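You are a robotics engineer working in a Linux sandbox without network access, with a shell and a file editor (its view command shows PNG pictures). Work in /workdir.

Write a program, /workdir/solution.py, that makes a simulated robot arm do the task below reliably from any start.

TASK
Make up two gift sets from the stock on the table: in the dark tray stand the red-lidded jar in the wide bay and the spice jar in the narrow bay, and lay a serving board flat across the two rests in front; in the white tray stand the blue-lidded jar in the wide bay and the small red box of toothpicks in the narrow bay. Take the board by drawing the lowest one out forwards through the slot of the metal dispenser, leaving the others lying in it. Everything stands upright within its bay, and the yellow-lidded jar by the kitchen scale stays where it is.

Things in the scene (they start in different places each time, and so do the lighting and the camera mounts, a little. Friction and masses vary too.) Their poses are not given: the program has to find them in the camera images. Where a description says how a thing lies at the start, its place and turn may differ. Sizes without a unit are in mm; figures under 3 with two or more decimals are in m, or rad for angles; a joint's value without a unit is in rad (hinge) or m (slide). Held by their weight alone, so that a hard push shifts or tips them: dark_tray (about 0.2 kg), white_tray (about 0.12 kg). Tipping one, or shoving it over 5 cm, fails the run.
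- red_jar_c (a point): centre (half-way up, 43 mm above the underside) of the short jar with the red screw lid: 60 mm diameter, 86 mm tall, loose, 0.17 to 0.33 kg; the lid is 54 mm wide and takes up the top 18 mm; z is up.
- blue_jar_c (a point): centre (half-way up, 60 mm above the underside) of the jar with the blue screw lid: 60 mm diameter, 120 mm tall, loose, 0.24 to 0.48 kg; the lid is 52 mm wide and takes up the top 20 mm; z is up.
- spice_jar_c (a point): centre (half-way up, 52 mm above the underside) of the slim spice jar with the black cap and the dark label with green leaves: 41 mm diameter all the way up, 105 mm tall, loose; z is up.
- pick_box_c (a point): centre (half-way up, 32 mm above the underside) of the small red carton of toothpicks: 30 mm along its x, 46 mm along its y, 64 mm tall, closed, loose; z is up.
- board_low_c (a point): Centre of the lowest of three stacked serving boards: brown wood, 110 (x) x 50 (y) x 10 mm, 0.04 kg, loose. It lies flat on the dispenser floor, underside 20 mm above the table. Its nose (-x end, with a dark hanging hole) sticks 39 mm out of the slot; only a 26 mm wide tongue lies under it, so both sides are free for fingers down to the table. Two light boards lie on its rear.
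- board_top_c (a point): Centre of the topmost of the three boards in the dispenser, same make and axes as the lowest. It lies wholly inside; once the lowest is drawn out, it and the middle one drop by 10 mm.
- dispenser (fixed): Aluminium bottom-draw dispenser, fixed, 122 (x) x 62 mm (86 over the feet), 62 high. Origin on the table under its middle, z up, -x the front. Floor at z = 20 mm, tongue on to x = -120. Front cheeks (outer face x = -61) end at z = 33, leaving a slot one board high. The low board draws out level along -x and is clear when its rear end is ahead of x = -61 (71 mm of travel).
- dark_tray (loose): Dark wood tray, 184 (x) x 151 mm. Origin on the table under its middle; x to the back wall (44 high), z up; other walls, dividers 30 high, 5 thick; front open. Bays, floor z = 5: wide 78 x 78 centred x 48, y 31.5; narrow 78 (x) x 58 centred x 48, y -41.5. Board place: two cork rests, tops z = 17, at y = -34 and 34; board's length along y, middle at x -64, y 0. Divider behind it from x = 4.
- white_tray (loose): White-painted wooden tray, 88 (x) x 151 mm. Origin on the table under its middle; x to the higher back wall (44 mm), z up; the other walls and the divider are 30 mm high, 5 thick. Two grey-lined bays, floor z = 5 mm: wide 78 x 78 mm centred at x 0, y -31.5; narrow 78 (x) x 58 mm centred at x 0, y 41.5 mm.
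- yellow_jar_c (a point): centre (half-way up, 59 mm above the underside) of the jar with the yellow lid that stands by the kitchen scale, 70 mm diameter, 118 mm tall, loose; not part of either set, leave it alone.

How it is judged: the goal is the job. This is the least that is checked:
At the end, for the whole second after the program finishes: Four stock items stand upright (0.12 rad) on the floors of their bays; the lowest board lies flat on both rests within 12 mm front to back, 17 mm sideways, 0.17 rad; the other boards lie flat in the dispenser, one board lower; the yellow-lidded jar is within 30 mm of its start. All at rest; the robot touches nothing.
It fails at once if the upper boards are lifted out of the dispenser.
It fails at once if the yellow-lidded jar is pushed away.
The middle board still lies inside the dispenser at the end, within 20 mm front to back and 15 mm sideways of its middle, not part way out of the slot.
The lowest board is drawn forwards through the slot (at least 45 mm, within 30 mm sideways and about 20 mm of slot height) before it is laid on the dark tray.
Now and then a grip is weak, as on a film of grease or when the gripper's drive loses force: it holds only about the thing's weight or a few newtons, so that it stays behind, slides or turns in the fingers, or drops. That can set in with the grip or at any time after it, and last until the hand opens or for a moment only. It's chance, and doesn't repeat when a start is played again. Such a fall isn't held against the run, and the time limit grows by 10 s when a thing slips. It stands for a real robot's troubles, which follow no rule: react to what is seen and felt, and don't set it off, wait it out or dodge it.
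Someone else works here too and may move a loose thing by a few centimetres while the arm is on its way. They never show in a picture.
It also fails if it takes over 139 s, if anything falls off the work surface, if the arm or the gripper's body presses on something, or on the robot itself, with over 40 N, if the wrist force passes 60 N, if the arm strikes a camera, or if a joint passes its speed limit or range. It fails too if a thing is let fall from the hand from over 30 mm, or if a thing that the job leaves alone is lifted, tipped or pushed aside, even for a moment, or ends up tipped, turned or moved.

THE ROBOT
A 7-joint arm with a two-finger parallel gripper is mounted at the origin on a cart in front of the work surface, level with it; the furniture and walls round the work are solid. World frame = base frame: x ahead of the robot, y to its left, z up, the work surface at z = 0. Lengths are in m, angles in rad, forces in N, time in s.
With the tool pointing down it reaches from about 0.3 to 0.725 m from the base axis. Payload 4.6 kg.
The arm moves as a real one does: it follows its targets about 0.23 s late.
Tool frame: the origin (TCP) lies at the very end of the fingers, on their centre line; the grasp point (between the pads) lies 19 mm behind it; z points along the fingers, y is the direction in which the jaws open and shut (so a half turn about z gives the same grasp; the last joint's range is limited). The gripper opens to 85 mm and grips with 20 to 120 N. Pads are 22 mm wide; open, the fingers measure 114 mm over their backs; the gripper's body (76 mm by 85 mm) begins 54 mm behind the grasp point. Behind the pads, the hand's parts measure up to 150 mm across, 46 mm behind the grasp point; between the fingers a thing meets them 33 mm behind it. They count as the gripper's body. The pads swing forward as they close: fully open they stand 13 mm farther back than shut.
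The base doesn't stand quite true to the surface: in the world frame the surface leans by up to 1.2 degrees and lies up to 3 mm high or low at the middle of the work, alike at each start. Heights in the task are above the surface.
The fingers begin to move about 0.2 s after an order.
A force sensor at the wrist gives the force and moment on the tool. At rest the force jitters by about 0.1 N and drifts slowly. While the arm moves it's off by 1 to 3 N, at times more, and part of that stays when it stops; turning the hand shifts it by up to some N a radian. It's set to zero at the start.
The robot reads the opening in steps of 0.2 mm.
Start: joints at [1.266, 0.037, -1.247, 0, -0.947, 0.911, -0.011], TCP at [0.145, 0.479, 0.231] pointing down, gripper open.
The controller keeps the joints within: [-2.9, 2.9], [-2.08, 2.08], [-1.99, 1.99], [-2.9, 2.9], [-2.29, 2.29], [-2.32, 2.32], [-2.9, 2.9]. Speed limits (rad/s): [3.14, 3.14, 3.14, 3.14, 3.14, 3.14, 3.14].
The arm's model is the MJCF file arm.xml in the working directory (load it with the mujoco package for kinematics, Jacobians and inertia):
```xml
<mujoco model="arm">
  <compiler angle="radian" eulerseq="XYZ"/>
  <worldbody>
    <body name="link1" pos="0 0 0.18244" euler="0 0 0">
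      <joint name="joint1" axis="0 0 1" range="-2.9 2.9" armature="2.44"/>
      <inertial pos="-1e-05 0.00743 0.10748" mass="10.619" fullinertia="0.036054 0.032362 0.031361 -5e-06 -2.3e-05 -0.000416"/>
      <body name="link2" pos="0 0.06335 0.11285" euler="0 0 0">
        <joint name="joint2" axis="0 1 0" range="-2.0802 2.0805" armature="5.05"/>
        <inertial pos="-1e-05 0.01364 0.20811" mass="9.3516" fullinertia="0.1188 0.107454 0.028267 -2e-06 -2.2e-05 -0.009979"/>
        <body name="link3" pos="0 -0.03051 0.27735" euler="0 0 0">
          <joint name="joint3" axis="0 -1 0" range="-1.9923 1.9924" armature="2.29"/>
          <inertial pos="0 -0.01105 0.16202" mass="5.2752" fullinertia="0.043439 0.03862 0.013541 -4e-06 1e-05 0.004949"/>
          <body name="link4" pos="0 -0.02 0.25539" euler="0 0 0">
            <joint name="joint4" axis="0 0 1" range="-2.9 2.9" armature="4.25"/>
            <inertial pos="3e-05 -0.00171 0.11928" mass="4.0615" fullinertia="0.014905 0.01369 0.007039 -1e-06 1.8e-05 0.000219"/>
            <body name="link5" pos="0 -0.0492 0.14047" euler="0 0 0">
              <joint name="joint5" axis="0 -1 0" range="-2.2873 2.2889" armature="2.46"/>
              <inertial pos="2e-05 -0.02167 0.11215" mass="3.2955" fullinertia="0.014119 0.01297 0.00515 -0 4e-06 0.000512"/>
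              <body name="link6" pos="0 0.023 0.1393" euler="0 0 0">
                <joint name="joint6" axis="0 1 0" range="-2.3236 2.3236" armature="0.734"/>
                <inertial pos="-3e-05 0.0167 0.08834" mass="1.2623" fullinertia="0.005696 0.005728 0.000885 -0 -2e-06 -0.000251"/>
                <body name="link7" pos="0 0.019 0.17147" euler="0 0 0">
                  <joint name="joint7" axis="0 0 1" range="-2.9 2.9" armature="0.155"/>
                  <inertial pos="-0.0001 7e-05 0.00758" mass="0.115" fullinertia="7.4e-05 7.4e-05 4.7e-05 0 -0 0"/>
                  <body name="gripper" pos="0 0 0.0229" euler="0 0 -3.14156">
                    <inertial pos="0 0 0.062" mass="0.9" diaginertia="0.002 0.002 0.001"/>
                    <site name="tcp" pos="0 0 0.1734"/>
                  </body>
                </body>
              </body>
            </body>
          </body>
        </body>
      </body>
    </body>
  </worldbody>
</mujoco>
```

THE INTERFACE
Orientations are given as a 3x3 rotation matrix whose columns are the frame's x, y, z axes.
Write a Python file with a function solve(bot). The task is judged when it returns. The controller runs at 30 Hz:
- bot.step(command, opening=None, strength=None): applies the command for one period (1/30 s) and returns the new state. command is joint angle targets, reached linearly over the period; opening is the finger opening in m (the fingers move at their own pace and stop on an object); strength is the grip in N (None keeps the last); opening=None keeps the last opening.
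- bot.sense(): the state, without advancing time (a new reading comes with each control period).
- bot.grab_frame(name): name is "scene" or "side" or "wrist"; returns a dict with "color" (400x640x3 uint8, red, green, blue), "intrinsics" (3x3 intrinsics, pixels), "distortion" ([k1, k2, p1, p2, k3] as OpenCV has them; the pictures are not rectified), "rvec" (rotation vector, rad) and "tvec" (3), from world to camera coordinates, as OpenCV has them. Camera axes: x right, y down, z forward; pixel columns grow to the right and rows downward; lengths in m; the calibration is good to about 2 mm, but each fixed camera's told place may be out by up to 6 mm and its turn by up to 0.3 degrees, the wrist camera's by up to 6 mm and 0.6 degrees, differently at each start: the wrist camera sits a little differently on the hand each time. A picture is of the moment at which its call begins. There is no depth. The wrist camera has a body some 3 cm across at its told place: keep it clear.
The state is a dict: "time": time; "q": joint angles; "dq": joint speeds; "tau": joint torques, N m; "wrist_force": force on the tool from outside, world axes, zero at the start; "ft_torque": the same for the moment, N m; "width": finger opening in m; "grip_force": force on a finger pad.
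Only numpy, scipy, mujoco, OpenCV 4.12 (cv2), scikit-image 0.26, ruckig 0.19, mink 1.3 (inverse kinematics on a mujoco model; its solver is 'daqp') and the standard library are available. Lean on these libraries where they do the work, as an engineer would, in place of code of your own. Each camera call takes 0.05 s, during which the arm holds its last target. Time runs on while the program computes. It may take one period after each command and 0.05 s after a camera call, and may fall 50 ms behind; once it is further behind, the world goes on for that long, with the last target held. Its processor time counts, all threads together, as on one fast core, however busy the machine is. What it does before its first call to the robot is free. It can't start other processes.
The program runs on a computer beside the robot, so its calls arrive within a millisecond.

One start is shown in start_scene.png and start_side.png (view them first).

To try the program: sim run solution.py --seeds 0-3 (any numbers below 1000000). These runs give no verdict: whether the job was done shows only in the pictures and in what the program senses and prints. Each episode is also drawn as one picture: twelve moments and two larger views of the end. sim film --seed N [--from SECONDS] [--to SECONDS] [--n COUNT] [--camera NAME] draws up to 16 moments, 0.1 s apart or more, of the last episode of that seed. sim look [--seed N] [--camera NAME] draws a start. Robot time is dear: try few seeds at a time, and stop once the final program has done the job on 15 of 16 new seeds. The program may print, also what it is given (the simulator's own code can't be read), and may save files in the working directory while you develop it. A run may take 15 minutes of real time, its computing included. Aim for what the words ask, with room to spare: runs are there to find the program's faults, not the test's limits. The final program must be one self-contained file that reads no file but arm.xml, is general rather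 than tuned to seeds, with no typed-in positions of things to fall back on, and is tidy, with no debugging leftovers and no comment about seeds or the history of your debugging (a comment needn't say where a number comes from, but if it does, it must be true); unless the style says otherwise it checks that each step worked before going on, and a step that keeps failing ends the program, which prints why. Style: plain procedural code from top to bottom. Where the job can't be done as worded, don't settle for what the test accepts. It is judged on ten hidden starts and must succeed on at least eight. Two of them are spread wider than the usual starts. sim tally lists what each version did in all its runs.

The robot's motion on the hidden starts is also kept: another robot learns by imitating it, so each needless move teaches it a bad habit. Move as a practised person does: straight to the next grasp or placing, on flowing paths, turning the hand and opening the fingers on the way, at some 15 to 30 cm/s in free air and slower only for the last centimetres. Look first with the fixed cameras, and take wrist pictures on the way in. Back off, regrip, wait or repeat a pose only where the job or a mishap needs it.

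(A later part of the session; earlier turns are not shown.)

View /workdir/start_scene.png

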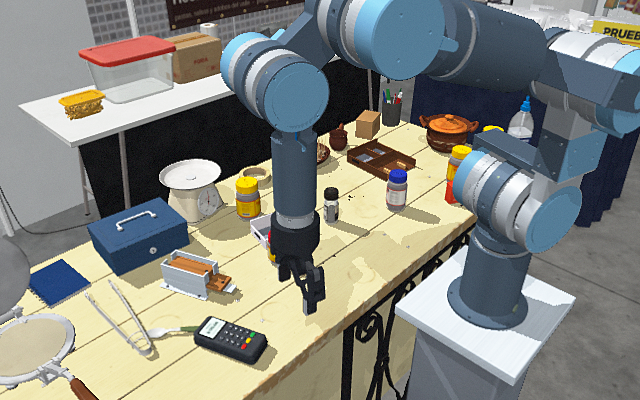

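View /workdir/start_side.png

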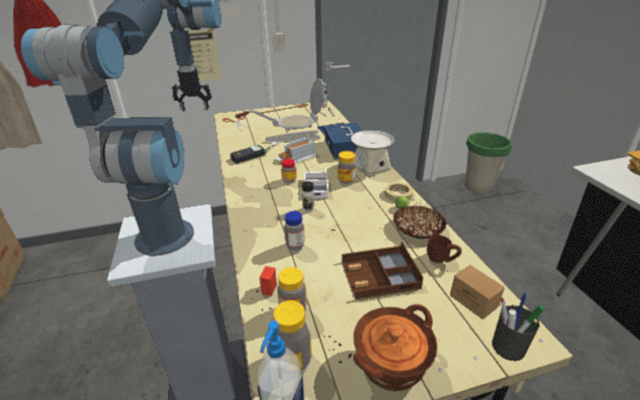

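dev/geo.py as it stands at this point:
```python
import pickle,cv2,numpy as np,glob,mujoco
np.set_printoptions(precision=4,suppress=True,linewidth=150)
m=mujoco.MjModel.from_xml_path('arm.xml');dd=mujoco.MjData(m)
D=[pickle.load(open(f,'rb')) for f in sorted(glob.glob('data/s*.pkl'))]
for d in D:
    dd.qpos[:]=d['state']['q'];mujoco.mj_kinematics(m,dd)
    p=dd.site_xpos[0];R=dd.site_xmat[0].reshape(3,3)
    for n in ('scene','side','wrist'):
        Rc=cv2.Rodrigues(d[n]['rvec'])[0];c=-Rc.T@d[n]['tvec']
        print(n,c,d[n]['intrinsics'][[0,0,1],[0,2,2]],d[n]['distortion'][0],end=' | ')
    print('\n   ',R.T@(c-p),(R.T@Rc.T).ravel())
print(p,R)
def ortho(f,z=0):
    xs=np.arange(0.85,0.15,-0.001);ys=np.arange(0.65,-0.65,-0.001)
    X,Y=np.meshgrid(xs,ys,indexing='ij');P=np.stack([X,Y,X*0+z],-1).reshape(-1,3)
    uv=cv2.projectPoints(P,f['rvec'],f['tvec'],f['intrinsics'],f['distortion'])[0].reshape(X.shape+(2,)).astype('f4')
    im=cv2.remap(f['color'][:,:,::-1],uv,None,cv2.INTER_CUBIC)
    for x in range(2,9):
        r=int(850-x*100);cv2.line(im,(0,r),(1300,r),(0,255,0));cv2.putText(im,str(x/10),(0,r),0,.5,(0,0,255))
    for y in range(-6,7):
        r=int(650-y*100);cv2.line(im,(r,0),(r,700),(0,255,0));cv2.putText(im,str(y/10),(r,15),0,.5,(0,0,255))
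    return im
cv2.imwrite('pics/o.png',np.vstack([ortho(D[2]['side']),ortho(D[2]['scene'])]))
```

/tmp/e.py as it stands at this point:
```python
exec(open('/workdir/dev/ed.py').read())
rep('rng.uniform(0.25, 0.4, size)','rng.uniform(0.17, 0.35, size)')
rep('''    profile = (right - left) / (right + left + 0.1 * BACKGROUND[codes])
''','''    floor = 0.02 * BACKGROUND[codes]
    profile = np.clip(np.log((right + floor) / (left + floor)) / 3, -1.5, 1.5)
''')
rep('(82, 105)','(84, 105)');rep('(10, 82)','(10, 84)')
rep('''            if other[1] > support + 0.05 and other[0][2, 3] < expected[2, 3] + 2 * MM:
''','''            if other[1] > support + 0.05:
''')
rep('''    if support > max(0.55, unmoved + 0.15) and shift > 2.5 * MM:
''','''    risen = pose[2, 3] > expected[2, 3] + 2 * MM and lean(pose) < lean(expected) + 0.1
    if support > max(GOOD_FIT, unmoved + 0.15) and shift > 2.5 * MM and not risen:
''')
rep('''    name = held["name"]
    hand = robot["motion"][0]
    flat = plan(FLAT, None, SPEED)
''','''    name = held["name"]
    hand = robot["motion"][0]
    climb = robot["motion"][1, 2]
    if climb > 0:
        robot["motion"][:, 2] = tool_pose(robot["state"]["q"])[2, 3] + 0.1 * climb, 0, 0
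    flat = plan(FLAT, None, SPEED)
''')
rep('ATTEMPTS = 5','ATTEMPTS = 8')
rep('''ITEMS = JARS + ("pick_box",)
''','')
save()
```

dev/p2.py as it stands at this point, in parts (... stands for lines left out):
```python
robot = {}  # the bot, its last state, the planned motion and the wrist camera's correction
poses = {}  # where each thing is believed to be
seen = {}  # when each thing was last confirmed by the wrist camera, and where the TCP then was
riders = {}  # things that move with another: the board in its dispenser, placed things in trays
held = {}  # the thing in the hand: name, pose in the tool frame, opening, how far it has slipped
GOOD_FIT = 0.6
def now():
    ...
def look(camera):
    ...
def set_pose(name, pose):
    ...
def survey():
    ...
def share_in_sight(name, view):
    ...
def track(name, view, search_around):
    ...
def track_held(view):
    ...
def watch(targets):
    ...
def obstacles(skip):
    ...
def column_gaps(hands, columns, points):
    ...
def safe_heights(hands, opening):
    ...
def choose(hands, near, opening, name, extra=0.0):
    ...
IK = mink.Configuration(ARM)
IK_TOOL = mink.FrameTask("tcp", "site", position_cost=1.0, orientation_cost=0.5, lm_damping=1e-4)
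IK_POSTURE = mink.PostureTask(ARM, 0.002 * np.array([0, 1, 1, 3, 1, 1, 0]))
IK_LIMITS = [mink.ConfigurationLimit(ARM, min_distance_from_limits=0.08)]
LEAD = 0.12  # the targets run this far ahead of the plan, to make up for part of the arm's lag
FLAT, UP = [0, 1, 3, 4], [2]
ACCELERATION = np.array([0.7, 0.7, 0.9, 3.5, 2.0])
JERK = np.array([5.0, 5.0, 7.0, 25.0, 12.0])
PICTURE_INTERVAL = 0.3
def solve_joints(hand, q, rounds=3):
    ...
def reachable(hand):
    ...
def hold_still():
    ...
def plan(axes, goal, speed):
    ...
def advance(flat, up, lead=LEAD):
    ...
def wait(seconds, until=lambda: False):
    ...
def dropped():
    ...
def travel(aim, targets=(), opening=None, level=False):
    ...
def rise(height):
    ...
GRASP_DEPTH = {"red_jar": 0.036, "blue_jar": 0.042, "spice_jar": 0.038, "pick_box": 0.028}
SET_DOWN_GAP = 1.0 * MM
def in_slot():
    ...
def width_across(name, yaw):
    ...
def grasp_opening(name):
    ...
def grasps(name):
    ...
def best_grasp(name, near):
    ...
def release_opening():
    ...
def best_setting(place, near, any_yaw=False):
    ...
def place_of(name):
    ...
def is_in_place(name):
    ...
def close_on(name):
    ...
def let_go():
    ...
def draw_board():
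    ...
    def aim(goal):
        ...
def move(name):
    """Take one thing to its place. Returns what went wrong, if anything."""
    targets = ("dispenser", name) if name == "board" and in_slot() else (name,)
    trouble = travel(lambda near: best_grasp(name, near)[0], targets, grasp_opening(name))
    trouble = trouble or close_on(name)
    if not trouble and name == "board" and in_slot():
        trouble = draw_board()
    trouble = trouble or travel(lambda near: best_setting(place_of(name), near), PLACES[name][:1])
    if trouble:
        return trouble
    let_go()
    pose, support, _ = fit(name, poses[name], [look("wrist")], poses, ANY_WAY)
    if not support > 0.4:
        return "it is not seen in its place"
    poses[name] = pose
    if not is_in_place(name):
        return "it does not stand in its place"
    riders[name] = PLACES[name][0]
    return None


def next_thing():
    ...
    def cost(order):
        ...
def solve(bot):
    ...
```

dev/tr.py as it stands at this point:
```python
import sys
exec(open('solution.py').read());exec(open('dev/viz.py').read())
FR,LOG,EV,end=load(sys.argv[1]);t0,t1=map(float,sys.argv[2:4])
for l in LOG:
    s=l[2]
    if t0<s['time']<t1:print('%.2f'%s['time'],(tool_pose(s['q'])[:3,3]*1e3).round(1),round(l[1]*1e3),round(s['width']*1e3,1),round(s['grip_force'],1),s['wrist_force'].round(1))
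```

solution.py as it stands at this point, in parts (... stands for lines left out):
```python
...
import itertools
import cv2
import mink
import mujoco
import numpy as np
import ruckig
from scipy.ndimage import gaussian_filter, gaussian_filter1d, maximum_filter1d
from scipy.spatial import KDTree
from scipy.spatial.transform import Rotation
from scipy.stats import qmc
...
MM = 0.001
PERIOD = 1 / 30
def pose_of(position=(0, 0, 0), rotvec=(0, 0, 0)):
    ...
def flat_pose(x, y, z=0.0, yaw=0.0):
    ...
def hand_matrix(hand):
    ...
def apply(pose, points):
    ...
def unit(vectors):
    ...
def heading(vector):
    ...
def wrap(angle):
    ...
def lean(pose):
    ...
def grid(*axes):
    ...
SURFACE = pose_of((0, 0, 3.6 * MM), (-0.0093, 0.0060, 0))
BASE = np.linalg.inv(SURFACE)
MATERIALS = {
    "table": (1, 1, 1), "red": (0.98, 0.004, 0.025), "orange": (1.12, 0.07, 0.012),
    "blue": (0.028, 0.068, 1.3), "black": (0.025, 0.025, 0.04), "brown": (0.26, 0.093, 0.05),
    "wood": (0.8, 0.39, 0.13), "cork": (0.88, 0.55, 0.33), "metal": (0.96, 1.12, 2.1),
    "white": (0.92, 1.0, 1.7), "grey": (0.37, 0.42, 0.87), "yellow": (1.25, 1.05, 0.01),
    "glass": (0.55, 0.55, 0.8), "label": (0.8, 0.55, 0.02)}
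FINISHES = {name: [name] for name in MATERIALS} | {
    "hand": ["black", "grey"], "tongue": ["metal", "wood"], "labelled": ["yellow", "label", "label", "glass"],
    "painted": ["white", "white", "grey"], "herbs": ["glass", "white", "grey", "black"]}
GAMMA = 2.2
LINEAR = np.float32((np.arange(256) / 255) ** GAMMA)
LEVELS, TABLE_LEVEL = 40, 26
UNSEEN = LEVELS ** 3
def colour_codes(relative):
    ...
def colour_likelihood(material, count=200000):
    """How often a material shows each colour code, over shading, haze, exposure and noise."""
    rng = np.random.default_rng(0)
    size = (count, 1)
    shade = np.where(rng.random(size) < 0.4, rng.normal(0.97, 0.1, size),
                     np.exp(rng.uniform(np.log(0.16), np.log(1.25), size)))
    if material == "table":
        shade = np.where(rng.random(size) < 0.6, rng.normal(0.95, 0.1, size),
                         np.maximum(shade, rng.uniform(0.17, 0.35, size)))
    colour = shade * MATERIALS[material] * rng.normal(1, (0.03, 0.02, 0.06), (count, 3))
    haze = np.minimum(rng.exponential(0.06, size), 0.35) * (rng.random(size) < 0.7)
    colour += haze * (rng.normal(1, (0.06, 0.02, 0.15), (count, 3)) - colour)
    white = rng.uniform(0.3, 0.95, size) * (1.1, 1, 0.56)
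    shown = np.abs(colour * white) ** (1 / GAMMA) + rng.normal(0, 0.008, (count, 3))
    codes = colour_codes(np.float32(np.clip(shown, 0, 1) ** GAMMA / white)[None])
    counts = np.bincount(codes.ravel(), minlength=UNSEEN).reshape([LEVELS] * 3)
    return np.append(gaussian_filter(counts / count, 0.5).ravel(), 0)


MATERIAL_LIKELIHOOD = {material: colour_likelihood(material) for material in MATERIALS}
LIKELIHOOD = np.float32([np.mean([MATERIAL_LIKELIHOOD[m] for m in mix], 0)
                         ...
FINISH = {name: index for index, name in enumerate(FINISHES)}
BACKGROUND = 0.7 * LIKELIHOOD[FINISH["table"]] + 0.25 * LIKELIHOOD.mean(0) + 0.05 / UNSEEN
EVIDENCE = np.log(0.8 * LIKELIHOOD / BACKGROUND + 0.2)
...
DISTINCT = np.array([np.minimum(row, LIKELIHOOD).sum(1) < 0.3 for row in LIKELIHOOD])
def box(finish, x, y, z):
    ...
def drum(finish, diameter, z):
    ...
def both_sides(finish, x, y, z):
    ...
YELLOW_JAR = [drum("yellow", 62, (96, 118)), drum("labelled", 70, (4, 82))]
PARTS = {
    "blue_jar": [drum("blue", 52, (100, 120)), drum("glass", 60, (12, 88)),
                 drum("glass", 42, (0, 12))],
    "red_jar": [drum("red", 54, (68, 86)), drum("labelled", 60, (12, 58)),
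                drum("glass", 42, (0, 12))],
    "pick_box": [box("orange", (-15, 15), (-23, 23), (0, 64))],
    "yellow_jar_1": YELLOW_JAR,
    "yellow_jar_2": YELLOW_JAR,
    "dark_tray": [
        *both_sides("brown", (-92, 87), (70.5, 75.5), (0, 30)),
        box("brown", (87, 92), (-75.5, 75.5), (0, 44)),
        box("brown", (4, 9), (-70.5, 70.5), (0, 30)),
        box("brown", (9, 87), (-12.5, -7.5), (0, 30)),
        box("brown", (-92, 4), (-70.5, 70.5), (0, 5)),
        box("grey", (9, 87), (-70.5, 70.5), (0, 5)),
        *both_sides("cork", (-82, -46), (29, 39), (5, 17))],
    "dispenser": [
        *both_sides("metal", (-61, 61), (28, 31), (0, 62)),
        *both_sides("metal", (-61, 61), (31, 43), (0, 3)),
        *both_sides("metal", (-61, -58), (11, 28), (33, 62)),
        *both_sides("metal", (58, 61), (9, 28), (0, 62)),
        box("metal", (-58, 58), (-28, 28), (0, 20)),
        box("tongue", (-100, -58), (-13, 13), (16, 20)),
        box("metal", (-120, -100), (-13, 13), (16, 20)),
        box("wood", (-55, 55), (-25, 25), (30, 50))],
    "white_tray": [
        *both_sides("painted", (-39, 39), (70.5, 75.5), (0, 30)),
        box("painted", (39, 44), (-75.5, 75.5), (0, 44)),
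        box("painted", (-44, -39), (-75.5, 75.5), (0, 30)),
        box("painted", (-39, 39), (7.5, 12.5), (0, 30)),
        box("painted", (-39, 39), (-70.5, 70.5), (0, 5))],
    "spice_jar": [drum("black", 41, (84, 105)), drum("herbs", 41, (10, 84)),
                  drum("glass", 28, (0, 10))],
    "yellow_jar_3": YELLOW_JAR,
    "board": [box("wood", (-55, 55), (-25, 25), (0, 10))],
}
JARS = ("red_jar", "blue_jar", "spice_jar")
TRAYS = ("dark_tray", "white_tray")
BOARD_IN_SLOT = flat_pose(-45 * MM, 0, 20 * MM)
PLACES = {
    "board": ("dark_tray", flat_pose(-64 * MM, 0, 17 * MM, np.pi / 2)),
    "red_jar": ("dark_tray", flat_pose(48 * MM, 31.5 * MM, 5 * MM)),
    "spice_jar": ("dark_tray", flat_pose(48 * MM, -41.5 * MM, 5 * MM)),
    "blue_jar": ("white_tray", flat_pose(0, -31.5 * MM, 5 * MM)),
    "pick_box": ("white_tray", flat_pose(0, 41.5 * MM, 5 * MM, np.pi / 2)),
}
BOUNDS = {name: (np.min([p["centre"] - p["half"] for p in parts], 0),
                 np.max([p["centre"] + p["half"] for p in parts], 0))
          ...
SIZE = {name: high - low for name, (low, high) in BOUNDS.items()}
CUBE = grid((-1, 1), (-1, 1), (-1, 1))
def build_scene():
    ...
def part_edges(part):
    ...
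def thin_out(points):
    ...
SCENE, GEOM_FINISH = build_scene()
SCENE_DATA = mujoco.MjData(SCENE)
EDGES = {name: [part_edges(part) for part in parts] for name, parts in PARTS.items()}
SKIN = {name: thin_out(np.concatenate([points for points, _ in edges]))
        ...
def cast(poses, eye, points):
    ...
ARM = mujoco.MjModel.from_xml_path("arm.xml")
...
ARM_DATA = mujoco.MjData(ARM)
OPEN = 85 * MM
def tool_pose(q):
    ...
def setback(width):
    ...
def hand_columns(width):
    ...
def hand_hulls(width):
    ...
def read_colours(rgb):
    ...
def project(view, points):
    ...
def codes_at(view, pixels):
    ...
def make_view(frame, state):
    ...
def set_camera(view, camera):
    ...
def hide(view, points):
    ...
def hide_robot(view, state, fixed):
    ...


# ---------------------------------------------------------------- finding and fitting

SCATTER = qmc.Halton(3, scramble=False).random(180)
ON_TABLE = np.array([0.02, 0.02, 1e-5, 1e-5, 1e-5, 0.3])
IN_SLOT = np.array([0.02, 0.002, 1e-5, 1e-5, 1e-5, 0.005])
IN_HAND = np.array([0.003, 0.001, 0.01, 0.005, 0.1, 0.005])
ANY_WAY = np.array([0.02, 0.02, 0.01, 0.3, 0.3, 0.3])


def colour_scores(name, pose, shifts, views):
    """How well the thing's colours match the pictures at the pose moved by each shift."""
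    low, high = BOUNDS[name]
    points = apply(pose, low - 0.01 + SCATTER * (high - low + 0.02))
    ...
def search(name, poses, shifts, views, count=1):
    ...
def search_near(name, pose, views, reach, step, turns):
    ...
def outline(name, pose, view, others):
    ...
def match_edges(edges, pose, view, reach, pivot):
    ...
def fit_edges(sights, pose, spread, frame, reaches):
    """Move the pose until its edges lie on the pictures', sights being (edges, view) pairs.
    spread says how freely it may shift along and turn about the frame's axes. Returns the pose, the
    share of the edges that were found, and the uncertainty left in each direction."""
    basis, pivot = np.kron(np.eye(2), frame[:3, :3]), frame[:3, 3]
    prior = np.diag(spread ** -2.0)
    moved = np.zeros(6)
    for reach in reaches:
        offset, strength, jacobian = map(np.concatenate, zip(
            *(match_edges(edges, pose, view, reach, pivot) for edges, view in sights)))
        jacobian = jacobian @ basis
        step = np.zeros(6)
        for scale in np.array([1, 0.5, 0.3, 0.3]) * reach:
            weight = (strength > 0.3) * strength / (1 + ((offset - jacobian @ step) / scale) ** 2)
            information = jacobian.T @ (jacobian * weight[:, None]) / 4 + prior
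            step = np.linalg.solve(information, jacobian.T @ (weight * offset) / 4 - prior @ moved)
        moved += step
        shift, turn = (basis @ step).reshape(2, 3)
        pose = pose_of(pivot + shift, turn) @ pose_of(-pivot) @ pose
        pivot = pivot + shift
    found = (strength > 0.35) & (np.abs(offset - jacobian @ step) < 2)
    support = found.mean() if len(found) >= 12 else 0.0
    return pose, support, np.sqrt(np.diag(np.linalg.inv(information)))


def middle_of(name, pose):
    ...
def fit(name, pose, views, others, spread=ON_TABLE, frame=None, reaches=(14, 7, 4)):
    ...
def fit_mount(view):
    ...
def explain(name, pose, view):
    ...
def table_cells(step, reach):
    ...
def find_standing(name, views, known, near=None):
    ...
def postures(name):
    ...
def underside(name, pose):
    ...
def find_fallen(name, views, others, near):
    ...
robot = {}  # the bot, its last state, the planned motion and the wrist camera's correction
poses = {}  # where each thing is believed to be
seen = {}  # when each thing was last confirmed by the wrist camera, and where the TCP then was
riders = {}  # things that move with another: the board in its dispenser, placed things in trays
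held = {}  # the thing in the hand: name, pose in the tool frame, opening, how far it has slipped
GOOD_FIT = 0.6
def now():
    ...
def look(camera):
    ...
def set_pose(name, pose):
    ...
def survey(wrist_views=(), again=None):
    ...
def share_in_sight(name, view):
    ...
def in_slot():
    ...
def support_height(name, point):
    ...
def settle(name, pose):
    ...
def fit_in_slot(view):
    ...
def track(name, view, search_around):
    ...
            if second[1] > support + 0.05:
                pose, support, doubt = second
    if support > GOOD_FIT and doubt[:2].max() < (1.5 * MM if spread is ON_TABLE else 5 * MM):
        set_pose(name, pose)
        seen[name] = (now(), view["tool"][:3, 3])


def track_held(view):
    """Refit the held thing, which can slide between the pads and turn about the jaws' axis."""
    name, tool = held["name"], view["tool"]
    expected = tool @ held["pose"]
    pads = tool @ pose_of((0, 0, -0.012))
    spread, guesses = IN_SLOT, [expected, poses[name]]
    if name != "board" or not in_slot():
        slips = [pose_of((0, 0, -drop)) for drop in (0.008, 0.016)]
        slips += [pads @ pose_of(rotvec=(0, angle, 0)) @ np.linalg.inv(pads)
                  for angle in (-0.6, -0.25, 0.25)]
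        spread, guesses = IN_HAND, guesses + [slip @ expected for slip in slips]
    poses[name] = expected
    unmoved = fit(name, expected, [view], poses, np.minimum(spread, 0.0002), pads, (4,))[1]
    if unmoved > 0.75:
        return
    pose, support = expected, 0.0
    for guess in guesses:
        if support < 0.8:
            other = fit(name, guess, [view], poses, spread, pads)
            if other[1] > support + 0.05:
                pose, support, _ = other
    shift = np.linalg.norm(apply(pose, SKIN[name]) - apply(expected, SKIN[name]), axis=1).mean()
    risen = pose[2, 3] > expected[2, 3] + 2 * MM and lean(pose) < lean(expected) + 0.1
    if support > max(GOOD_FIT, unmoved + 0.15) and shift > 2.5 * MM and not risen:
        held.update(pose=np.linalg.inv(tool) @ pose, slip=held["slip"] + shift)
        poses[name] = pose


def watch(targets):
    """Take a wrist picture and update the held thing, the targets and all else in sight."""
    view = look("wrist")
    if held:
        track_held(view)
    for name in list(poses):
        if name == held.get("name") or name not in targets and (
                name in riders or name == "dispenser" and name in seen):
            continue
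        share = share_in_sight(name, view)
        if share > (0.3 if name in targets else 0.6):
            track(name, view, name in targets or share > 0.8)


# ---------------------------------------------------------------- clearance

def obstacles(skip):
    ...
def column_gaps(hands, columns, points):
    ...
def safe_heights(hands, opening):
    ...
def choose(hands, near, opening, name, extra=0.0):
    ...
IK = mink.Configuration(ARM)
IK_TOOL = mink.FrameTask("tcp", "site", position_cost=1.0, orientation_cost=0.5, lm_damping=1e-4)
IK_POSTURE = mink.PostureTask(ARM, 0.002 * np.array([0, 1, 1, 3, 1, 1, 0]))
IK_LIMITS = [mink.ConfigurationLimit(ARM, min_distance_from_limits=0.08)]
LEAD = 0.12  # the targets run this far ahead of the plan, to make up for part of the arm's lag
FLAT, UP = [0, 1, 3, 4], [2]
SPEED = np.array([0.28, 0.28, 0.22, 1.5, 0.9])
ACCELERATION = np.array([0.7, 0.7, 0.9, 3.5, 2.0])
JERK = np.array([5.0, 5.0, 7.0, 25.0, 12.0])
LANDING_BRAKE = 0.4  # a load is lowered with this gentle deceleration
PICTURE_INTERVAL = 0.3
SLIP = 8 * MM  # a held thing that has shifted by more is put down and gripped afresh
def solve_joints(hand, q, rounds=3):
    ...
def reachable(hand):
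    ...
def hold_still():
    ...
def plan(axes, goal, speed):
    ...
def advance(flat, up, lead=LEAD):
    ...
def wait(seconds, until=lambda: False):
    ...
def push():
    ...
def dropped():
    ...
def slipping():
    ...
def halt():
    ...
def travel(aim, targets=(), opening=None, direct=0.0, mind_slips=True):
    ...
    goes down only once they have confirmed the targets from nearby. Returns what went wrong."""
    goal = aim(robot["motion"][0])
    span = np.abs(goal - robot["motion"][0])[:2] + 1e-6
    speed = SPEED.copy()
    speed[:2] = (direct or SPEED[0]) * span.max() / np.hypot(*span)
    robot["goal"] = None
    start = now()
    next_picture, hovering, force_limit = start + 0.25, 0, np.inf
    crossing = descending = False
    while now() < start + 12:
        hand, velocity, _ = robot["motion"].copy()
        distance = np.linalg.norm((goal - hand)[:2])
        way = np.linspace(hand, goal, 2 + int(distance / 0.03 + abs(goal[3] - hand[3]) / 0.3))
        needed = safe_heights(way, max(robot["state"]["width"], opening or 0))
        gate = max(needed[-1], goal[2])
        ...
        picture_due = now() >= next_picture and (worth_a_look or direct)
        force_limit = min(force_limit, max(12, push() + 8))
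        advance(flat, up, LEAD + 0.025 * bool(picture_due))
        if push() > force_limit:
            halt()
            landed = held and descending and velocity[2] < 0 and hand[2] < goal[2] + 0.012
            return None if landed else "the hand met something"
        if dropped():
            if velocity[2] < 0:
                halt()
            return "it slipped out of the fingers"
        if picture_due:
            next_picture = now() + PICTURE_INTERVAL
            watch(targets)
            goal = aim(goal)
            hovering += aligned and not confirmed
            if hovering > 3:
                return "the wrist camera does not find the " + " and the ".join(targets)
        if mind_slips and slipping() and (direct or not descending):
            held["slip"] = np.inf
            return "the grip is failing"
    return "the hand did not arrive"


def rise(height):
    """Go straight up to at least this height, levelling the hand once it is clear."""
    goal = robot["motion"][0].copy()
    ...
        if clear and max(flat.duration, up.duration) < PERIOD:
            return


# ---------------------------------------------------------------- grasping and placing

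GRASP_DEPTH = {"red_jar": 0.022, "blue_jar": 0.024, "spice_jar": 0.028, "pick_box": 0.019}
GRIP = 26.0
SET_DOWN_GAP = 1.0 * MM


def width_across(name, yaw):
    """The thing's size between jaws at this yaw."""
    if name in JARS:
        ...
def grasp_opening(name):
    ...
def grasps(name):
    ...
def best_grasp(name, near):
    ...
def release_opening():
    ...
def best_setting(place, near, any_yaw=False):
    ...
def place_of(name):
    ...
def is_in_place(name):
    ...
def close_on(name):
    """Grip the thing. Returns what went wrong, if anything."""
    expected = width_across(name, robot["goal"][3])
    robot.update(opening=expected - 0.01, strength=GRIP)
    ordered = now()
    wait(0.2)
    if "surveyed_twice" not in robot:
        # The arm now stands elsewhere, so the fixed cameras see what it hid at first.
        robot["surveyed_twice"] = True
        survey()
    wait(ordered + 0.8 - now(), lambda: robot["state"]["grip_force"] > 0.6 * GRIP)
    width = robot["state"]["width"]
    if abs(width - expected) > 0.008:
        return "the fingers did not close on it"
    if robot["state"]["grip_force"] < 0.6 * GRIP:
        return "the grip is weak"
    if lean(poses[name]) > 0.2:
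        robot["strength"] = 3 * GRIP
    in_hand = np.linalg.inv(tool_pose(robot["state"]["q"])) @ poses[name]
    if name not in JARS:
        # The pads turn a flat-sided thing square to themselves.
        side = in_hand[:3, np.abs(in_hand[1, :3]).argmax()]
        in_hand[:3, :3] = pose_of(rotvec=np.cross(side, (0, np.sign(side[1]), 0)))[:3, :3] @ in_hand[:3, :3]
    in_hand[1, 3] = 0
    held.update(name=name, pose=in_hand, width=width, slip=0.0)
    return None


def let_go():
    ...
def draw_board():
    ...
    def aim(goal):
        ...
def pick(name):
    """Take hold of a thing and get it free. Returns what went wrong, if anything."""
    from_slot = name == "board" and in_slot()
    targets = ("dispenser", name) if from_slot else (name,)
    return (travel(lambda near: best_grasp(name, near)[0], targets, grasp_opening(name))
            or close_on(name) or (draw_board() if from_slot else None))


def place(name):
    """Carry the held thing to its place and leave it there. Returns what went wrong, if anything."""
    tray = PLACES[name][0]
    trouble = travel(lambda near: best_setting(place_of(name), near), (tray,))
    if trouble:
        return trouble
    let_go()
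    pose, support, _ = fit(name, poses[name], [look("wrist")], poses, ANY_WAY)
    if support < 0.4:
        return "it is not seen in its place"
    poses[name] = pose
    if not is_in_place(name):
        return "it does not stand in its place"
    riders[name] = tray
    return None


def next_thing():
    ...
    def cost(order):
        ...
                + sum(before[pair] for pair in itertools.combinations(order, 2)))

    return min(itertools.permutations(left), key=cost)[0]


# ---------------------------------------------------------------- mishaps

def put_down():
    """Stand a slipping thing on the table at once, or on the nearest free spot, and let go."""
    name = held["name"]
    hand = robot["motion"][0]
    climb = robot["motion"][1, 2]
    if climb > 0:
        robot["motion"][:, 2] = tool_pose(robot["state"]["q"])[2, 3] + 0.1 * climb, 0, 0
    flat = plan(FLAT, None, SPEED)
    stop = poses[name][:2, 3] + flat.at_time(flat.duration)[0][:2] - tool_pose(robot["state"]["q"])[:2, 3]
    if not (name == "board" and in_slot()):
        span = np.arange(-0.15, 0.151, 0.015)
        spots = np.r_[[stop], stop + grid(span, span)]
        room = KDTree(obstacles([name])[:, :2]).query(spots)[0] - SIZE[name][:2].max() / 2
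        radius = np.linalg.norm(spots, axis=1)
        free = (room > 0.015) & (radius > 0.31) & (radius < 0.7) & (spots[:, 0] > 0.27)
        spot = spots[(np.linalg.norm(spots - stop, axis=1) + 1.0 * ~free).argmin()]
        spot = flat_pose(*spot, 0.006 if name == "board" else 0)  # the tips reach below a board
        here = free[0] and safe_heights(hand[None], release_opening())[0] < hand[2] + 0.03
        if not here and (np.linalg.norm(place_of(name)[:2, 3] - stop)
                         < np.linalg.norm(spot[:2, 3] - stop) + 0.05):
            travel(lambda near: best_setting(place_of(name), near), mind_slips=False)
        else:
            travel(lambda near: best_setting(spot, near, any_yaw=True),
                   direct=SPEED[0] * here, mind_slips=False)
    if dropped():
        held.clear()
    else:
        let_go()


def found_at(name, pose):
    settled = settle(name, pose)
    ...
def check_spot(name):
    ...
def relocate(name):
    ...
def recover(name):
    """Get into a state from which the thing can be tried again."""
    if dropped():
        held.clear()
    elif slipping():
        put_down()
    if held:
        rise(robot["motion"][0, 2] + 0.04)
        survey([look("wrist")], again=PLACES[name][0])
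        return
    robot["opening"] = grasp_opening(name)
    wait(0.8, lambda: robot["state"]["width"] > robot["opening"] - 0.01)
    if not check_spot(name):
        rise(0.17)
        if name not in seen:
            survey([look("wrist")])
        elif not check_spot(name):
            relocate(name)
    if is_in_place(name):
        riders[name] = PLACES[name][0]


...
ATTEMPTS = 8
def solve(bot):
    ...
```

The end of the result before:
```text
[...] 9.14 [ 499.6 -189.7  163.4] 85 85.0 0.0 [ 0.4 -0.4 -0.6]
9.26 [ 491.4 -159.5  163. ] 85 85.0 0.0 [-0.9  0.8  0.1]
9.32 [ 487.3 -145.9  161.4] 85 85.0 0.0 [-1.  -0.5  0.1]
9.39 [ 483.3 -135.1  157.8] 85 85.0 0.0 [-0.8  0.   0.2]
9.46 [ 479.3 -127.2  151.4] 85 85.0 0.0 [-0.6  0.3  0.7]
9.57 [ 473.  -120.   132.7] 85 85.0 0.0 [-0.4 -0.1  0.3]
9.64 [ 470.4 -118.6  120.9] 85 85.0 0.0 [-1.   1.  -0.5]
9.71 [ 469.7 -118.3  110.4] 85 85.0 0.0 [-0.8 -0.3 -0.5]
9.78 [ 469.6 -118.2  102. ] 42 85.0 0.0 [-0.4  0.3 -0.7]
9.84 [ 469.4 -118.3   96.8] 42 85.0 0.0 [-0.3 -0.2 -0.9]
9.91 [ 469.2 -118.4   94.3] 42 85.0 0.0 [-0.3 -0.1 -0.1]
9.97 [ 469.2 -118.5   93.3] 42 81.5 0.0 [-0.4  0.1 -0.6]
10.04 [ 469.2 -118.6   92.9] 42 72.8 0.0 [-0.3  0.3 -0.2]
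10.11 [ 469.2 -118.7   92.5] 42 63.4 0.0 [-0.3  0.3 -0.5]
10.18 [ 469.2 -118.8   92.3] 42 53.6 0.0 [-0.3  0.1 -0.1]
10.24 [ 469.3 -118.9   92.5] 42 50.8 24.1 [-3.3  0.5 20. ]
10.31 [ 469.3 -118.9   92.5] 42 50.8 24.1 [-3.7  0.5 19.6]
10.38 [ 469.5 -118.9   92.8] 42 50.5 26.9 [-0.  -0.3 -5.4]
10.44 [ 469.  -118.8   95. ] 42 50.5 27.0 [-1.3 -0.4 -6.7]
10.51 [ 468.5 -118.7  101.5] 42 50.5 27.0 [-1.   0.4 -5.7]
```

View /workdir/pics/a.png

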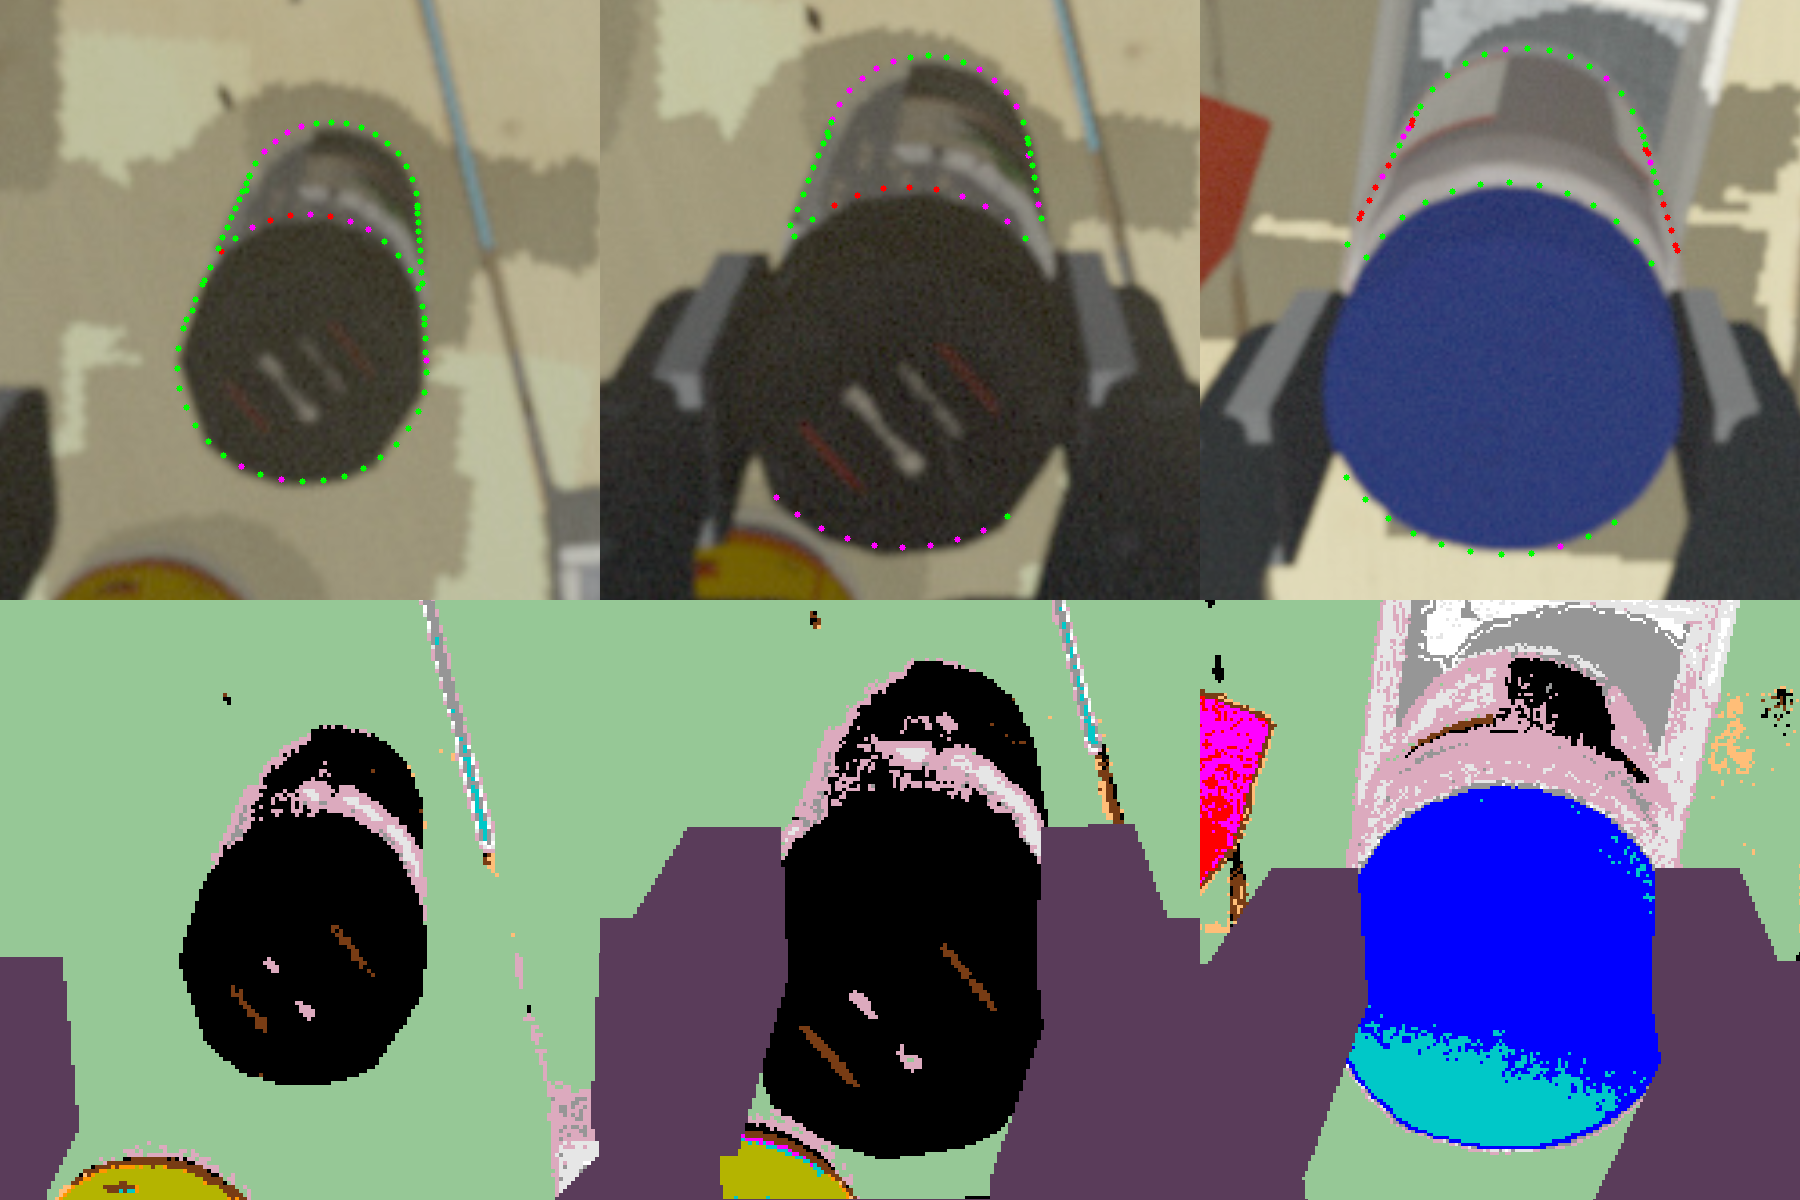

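```bash
cd /workdir && cat > /tmp/e.py <<'E'
exec(open('/workdir/dev/ed.py').read())
rep('''IN_HAND = np.array([0.003, 0.001, 0.01, 0.005, 0.1, 0.005])
''','''AT_GRIP = np.array([0.002, 0.001, 1e-5, 1e-5, 1e-5, 0.01])
SLIDING = np.array([0.0002, 0.0002, 0.01, 1e-5, 0.002, 1e-5])
TURNING = np.array([0.002, 0.0002, 0.003, 1e-5, 0.1, 1e-5])
''')
rep('''    found = (strength > 0.35) & (np.abs(offset - jacobian @ step) < 2)
''','''    tolerance = np.maximum(2, 0.7 * MM * np.linalg.norm(jacobian[:, :3], axis=1))
    found = (strength > 0.35) & (np.abs(offset - jacobian @ step) < tolerance)
''')
rep('''    colour = shade * MATERIALS[material] * rng.normal(1, (0.03, 0.02, 0.06), (count, 3))
    haze = np.minimum(rng.exponential(0.06, size), 0.35) * (rng.random(size) < 0.7)
''','''    colour = shade * MATERIALS[material] * rng.normal(1, (0.03, 0.02, 0.06), (count, 3))
    haze = np.where(rng.random(size) < 0.7, np.minimum(rng.exponential(0.06, size), 0.35),
                    rng.uniform(-0.015, 0.005, size))
''')
rep('np.abs(colour * white) **','np.maximum(colour * white, 0) **')
sub('def track_held(view):','def watch(targets):','''def track_held(view):
    """Refit the held thing. The first picture shows how the pads have taken it. After that it can
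    only slide down, or, if its weight is not right below the pads, turn about the jaws' axis."""
    name, tool = held["name"], view["tool"]
    expected = poses[name] = tool @ held["pose"]
    pads = tool @ pose_of((0, 0, -0.012))
    if held.pop("fresh", False):
        pose, support, _ = fit(name, expected, [view], poses, AT_GRIP, pads, (10, 7, 4))
        if support > GOOD_FIT:
            held["pose"] = np.linalg.inv(tool) @ pose
        return
    unmoved = fit(name, expected, [view], poses, np.minimum(SLIDING, 0.0002), pads, (4,))[1]
    if unmoved > 0.75:
        return
    if name == "board" and in_slot():
        spread = IN_SLOT
        guesses = [pose_of(shift * poses["dispenser"][:3, 0]) @ expected for shift in (0, 0.008)]
    elif held["hanging"]:
        spread = SLIDING
        guesses = [pose_of((0, 0, -drop)) @ expected for drop in (0, 0.007, 0.014)]
    else:
        spread = TURNING
        pivot = pads[:3, 3]
        droop = unit(np.cross(middle_of(name, expected) - pivot, (0, 0, -1))) @ pads[:3, 1]
        guesses = [pose_of(pivot, angle * np.sign(droop) * pads[:3, 1]) @ pose_of(-pivot) @ expected
                   for angle in (0, 0.2, 0.45, 0.75, 1.1)]
    pose, support = expected, 0.0
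    for guess in guesses:
        if support < 0.8:
            other = fit(name, guess, [view], poses, spread, pads)
            if other[1] > support + 0.1:
                pose, support, _ = other
    shift = np.linalg.norm(apply(pose, SKIN[name]) - apply(expected, SKIN[name]), axis=1).mean()
    risen = middle_of(name, pose)[2] > middle_of(name, expected)[2] + MM
    if support > max(GOOD_FIT, unmoved + 0.15) and shift > 2 * MM and not risen:
        held.update(pose=np.linalg.inv(tool) @ pose, slip=held["slip"] + shift)
        poses[name] = pose


''')
rep('''    held.update(name=name, pose=in_hand, width=width, slip=0.0)
''','''    held.update(name=name, pose=in_hand, width=width, slip=0.0, fresh=True,
                hanging=name != "board" and lean(poses[name]) < 0.2)
''')
rep('''    next_picture, hovering, force_limit = start + 0.25, 0, np.inf
''','''    next_picture = start + (0.06 if held.get("fresh") else 0.25)
    hovering, force_limit = 0, np.inf
''')
rep('''            held["slip"] = np.inf
''','')
rep('GRIP = 26.0','GRIP = 20.0')
rep('''    climb = robot["motion"][1, 2]
    if climb > 0:
        robot["motion"][:, 2] = tool_pose(robot["state"]["q"])[2, 3] + 0.1 * climb, 0, 0
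    flat = plan(FLAT, None, SPEED)
''','''    flat = plan(FLAT, None, SPEED)
''')
rep('''def put_down():''','''def steady():
    """Stop climbing at once, start braking, and see what has become of the held thing."""
    climb = robot["motion"][1, 2]
    if climb > 0:
        robot["motion"][:, 2] = tool_pose(robot["bot"].sense()["q"])[2, 3] + 0.12 * climb, 0, 0
    wait(0.2, dropped)
    if not dropped():
        watch(())
        wait(PERIOD)


def put_down():''')
rep('''    if not (name == "board" and in_slot()):
        span''','''    aloft = underside(name, poses[name]) > 0.005 or not held["hanging"]
    if aloft and not (name == "board" and in_slot()):
        span''')
rep('''    if dropped():
        held.clear()
    elif slipping():
        put_down()
    if held:
        rise(robot["motion"][0, 2] + 0.04)
        survey([look("wrist")], again=PLACES[name][0])
        return
''','''    if slipping():
        steady()
        if not slipping():
            return
    if dropped():
        held.clear()
    elif slipping():
        put_down()
    if held:
        rise(robot["motion"][0, 2] + 0.04)
        survey([look("wrist")], again=PLACES[name][0])
        return
''')
rep('''    return (travel(lambda near: best_grasp(name, near)[0], targets, grasp_opening(name))
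            or close_on(name) or (draw_board() if from_slot else None))
''','''    return (travel(lambda near: best_grasp(name, near)[0], targets, grasp_opening(name))
            or close_on(name))
''')
rep('''    trouble = travel(lambda near: best_setting(place_of(name), near), (tray,))
''','''    trouble = ((draw_board() if name == "board" and in_slot() else None)
               or travel(lambda near: best_setting(place_of(name), near), (tray,)))
''')
rep('''"""Take hold of a thing and get it free. Returns''','''"""Take hold of a thing. Returns''')
rep('''    from_slot = name == "board" and in_slot()
    targets = ("dispenser", name) if from_slot else (name,)
''','''    targets = ("dispenser", name) if name == "board" and in_slot() else (name,)
''')
rep('''    if held:
        rise(robot["motion"][0, 2] + 0.04)
        survey''','''    elif held and name == "board" and in_slot():
        let_go()
    if held:
        rise(robot["motion"][0, 2] + 0.04)
        survey''')
save()
E
python /tmp/e.py
cat > dev/heldb.py <<'E'
import sys
exec(open('solution.py').read());exec(open('dev/viz.py').read())
_f=fit;out=[]
def fit(*a,**k):
    r=_f(*a,**k);out.append('%.2f'%r[1]);return r
for key in sys.argv[1:]:
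    FR,LOG,EV,end=load(key);held.clear()
    for f in FR:
        h=f['before']['held']
        if f['name']!='wrist':continue
        if not h: held.clear();continue
        poses.clear();poses.update(f['before']['poses']);riders.clear()
        if not held:
            held.update(h,slip=0.,fresh=True,hanging=h['name']!='board');p0=h['pose'];print();print(key,h['name'],'%.1f'%f['state']['time'],end=' ')
        v=view_of(f,end['mount'])
        if h['name']=='board' and apply(np.linalg.inv(poses['dispenser'])@v['tool'],held['pose'][:3,3])[0]>-.12 and v['tool'][2,3]<.02:riders['board']='dispenser'
        out.clear();s0=held['slip'];fr=held.get('fresh');track_held(v)
        print('/'.join(out)+(str(((held['pose']-p0)[:3,3]*1e3).round(1)) if fr or held['slip']>s0 else ''),end=' ')
E
python dev/heldb.py 4706 5603 1308 2804 5414 8520 2271
```

```text

4706 board 5.2 1.00[ 0.2 -0.3  0. ] 0.88 0.81 0.73/0.78/0.84/0.84/0.71/0.19 0.82 0.73/0.95 0.76 0.93 
4706 spice_jar 10.7 0.71[-1.   0.5 -0. ] 0.75/0.82 0.81 0.88 
4706 blue_jar 14.9 0.89[-0.2  0.  -0. ] 0.87 0.86 0.79 0.76 0.78 0.68/0.75/0.70/0.67 
4706 pick_box 19.9 1.00[-0.3 -0.   0. ] 0.94 0.80 
4706 pick_box 22.7 0.92[-0.1  0.1 -0. ] 0.94 1.00 0.91 
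4706 red_jar 26.6 0.83[-0.1 -0.1 -0. ] 0.78 0.83 0.78 0.83 0.85 
5603 board 3.0 0.00[0. 0. 0.] 0.87 0.68/0.95[0.6 0.1 2.8] 0.95 0.97 0.95 0.93 0.93 0.90 0.80 0.95 
5603 spice_jar 9.8 0.82[ 0.5  0.1 -0. ] 0.78 0.78 0.82 
5603 pick_box 14.2 1.00[ 0.4  0.3 -0. ] 0.79 0.92 0.92 0.95 0.97 
5603 red_jar 18.6 0.90[ 0.8  0.  -0. ] 0.92 0.88 0.88 0.96 0.92 0.92 
5603 blue_jar 24.8 0.74[ 0.3  0.  -0. ] 0.82 0.85 0.82 0.84 
1308 board 7.2 0.86[-0.4 -0.7 -0. ] 0.71/0.93 0.56/0.57/0.54/0.57/0.46/0.22 0.54/0.60/0.64/0.59/0.49/0.27 0.68/0.91 0.54/0.88 0.49/0.78/0.78/0.71/0.57/0.21 0.41/0.61/0.65/0.63/0.52/0.21 
1308 spice_jar 12.8 0.86[ 0.1 -0.1 -0. ] 0.82 0.80 0.79 
1308 blue_jar 17.0 0.87[-0.9 -0.  -0. ] 0.87 0.82 0.76 0.82 0.89 0.76 
1308 red_jar 22.0 0.96[-0.6  0.2 -0. ] 0.94 0.96 0.92 0.75/0.71/0.73/0.72 0.90 
1308 pick_box 27.1 1.00[-0.2  0.2  0. ] 0.97 0.97 0.97 0.91 
2804 board 3.7 0.00[0. 0. 0.] 1.00 0.81 0.71/0.73/0.83 0.74/0.87 0.68/0.88 0.73/0.90 0.73/0.80 0.73/0.95 0.63/0.85 
2804 blue_jar 10.5 0.92[-0.3  0.3 -0. ] 0.61/0.85[-0.4  0.2  5.8] 0.92 0.78 0.62/0.65/0.63/0.58 0.69/0.69/0.68/0.69 0.62/0.62/0.58/0.58 0.82 0.81 0.80 
2804 pick_box 18.0 1.00[-0.2  0.1 -0. ] 0.97 1.00 0.97 
2804 red_jar 22.0 0.88[ 0.1  0.1 -0. ] 0.88 0.85 0.58/0.73/0.75/0.73[0.1 0.1 3.3] 0.79 0.80 0.79 
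2804 spice_jar 27.4 0.77[-0.7 -0.1 -0. ] 0.71/0.79/0.77/0.43 0.83 0.91 0.85 0.85 
5414 board 3.2 0.00[0. 0. 0.] 0.96 0.86 0.90 0.68/0.84 0.71/0.90 0.88 
5414 spice_jar 9.1 0.38[0. 0. 0.] 0.41/0.52/0.52/0.42 
8520 board 5.9 0.00[0. 0. 0.] 0.96 0.83 0.76 0.72/0.93 0.72/0.93 0.70/0.95 0.78 0.95 
8520 blue_jar 11.9 0.72[3.4 0.9 0. ] 
2271 board 3.3 0.00[0. 0. 0.] 0.96 0.76 0.74/0.88 0.74/0.71/0.75/0.84 0.74/0.95 0.90 
2271 red_jar 8.6 0.96[ 0.8 -0.3 -0. ] 0.87 0.89 0.82 0.91 
2271 blue_jar 13.1 0.80[1.4 0.2 0. ] 0.80 0.81 0.78 0.81 0.72/0.88 
2271 pick_box 17.9 1.00[-0.4  0.1 -0. ] 0.97 1.00 1.00 
2271 spice_jar 21.9 0.68[-0.8 -0.  -0. ] 0.56/0.66/0.66/0.47 0.61/0.71/0.71/0.42 0.65/0.70/0.70/0.42 0.58/0.76/0.76/0.42 0.62/0.74/0.74/0.45 0.50/0.67/0.67/0.57
```

```bash
cd /workdir && cat > dev/geo.py <<'E'
import sys
exec(open('solution.py').read().replace('np.maximum(2, 0.7 * MM','np.maximum(1.2, 0.3 * MM'));exec(open('dev/viz.py').read())
n=sys.argv[1];D=[]
for key in sys.argv[2:]:
    FR,LOG,EV,end=load(key)
    for f in FR:
        if f['name']!='wrist':continue
        fs=[x for x in f.get('fits',[]) if x[0]==n]
        if fs and fs[0][3]>.35 and lean(fs[0][2])<.05 and np.linalg.norm(tool_pose(f['state']['q'])[:3,3]-fs[0][2][:3,3])<.2:
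            D.append((view_of(f,end['mount']),fs[0][2],f['before']['poses']))
D=D[::max(1,len(D)//45)]
F={'spice_jar':(['black','herbs','glass'],[41,84,105,41,10,84,28,10]),'blue_jar':(['blue','glass','glass'],[52,100,120,60,12,88,42,12]),'red_jar':(['red','labelled','glass'],[54,68,86,60,12,58,42,12])}[n]
def score(x):
    global SCENE,GEOM_FINISH,SCENE_DATA
    PARTS[n]=[drum(F[0][0],x[0],(x[1],x[2])),drum(F[0][1],x[3],(x[4],x[5])),drum(F[0][2],x[6],(0,x[7]))]
    SCENE,GEOM_FINISH=build_scene();SCENE_DATA=mujoco.MjData(SCENE);EDGES[n]=[part_edges(p) for p in PARTS[n]]
    return np.mean([fit(n,p,[v],P,reaches=(7,4))[1] for v,p,P in D])
x=np.array(F[1],float);b=score(x);print(n,len(D),b)
for it in range(3):
    for i in (0,1,2,3,4,5):
        for d in ((-1,1) if i in(0,2,3) else (-2,2)):
            while True:
                y=x.copy();y[i]+=d*(1 if it<2 else .5);y[7]=y[4];s=score(y)
                if s>b+.004:x,b=y,s
                else:break
    print(n,x,b)
E
for n in spice_jar blue_jar red_jar; do OMP_NUM_THREADS=1 python dev/geo.py $n 4706 5603 1308 2804 5414 8520 2271 > /tmp/g_$n & done; wait; cat /tmp/g_*
```

```text
blue_jar 74 0.6578515351504662
blue_jar [ 52. 102. 121.  60.  14.  86.  42.  14.] 0.6917569675518999
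blue_jar [ 52. 102. 121.  60.  20.  86.  42.  20.] 0.7144404828203552
blue_jar [ 51.5 102.  121.   60.   21.   86.   42.   21. ] 0.7244130483446082
red_jar 58 0.6910201524487704
red_jar [54. 68. 86. 61. 16. 58. 42. 16.] 0.7894534017695859
red_jar [54. 68. 86. 61. 16. 58. 42. 16.] 0.7894534017695859
red_jar [54. 68. 86. 61. 16. 58. 42. 16.] 0.7894534017695859
spice_jar 42 0.5762640808421507
spice_jar [ 42.  84. 105.  42.  12.  82.  28.  12.] 0.6905539258194724
spice_jar [ 42.  84. 105.  42.  12.  82.  28.  12.] 0.6905539258194724
spice_jar [ 42.   84.  105.   42.5  13.   82.   28.   13. ] 0.7004084000702148
```

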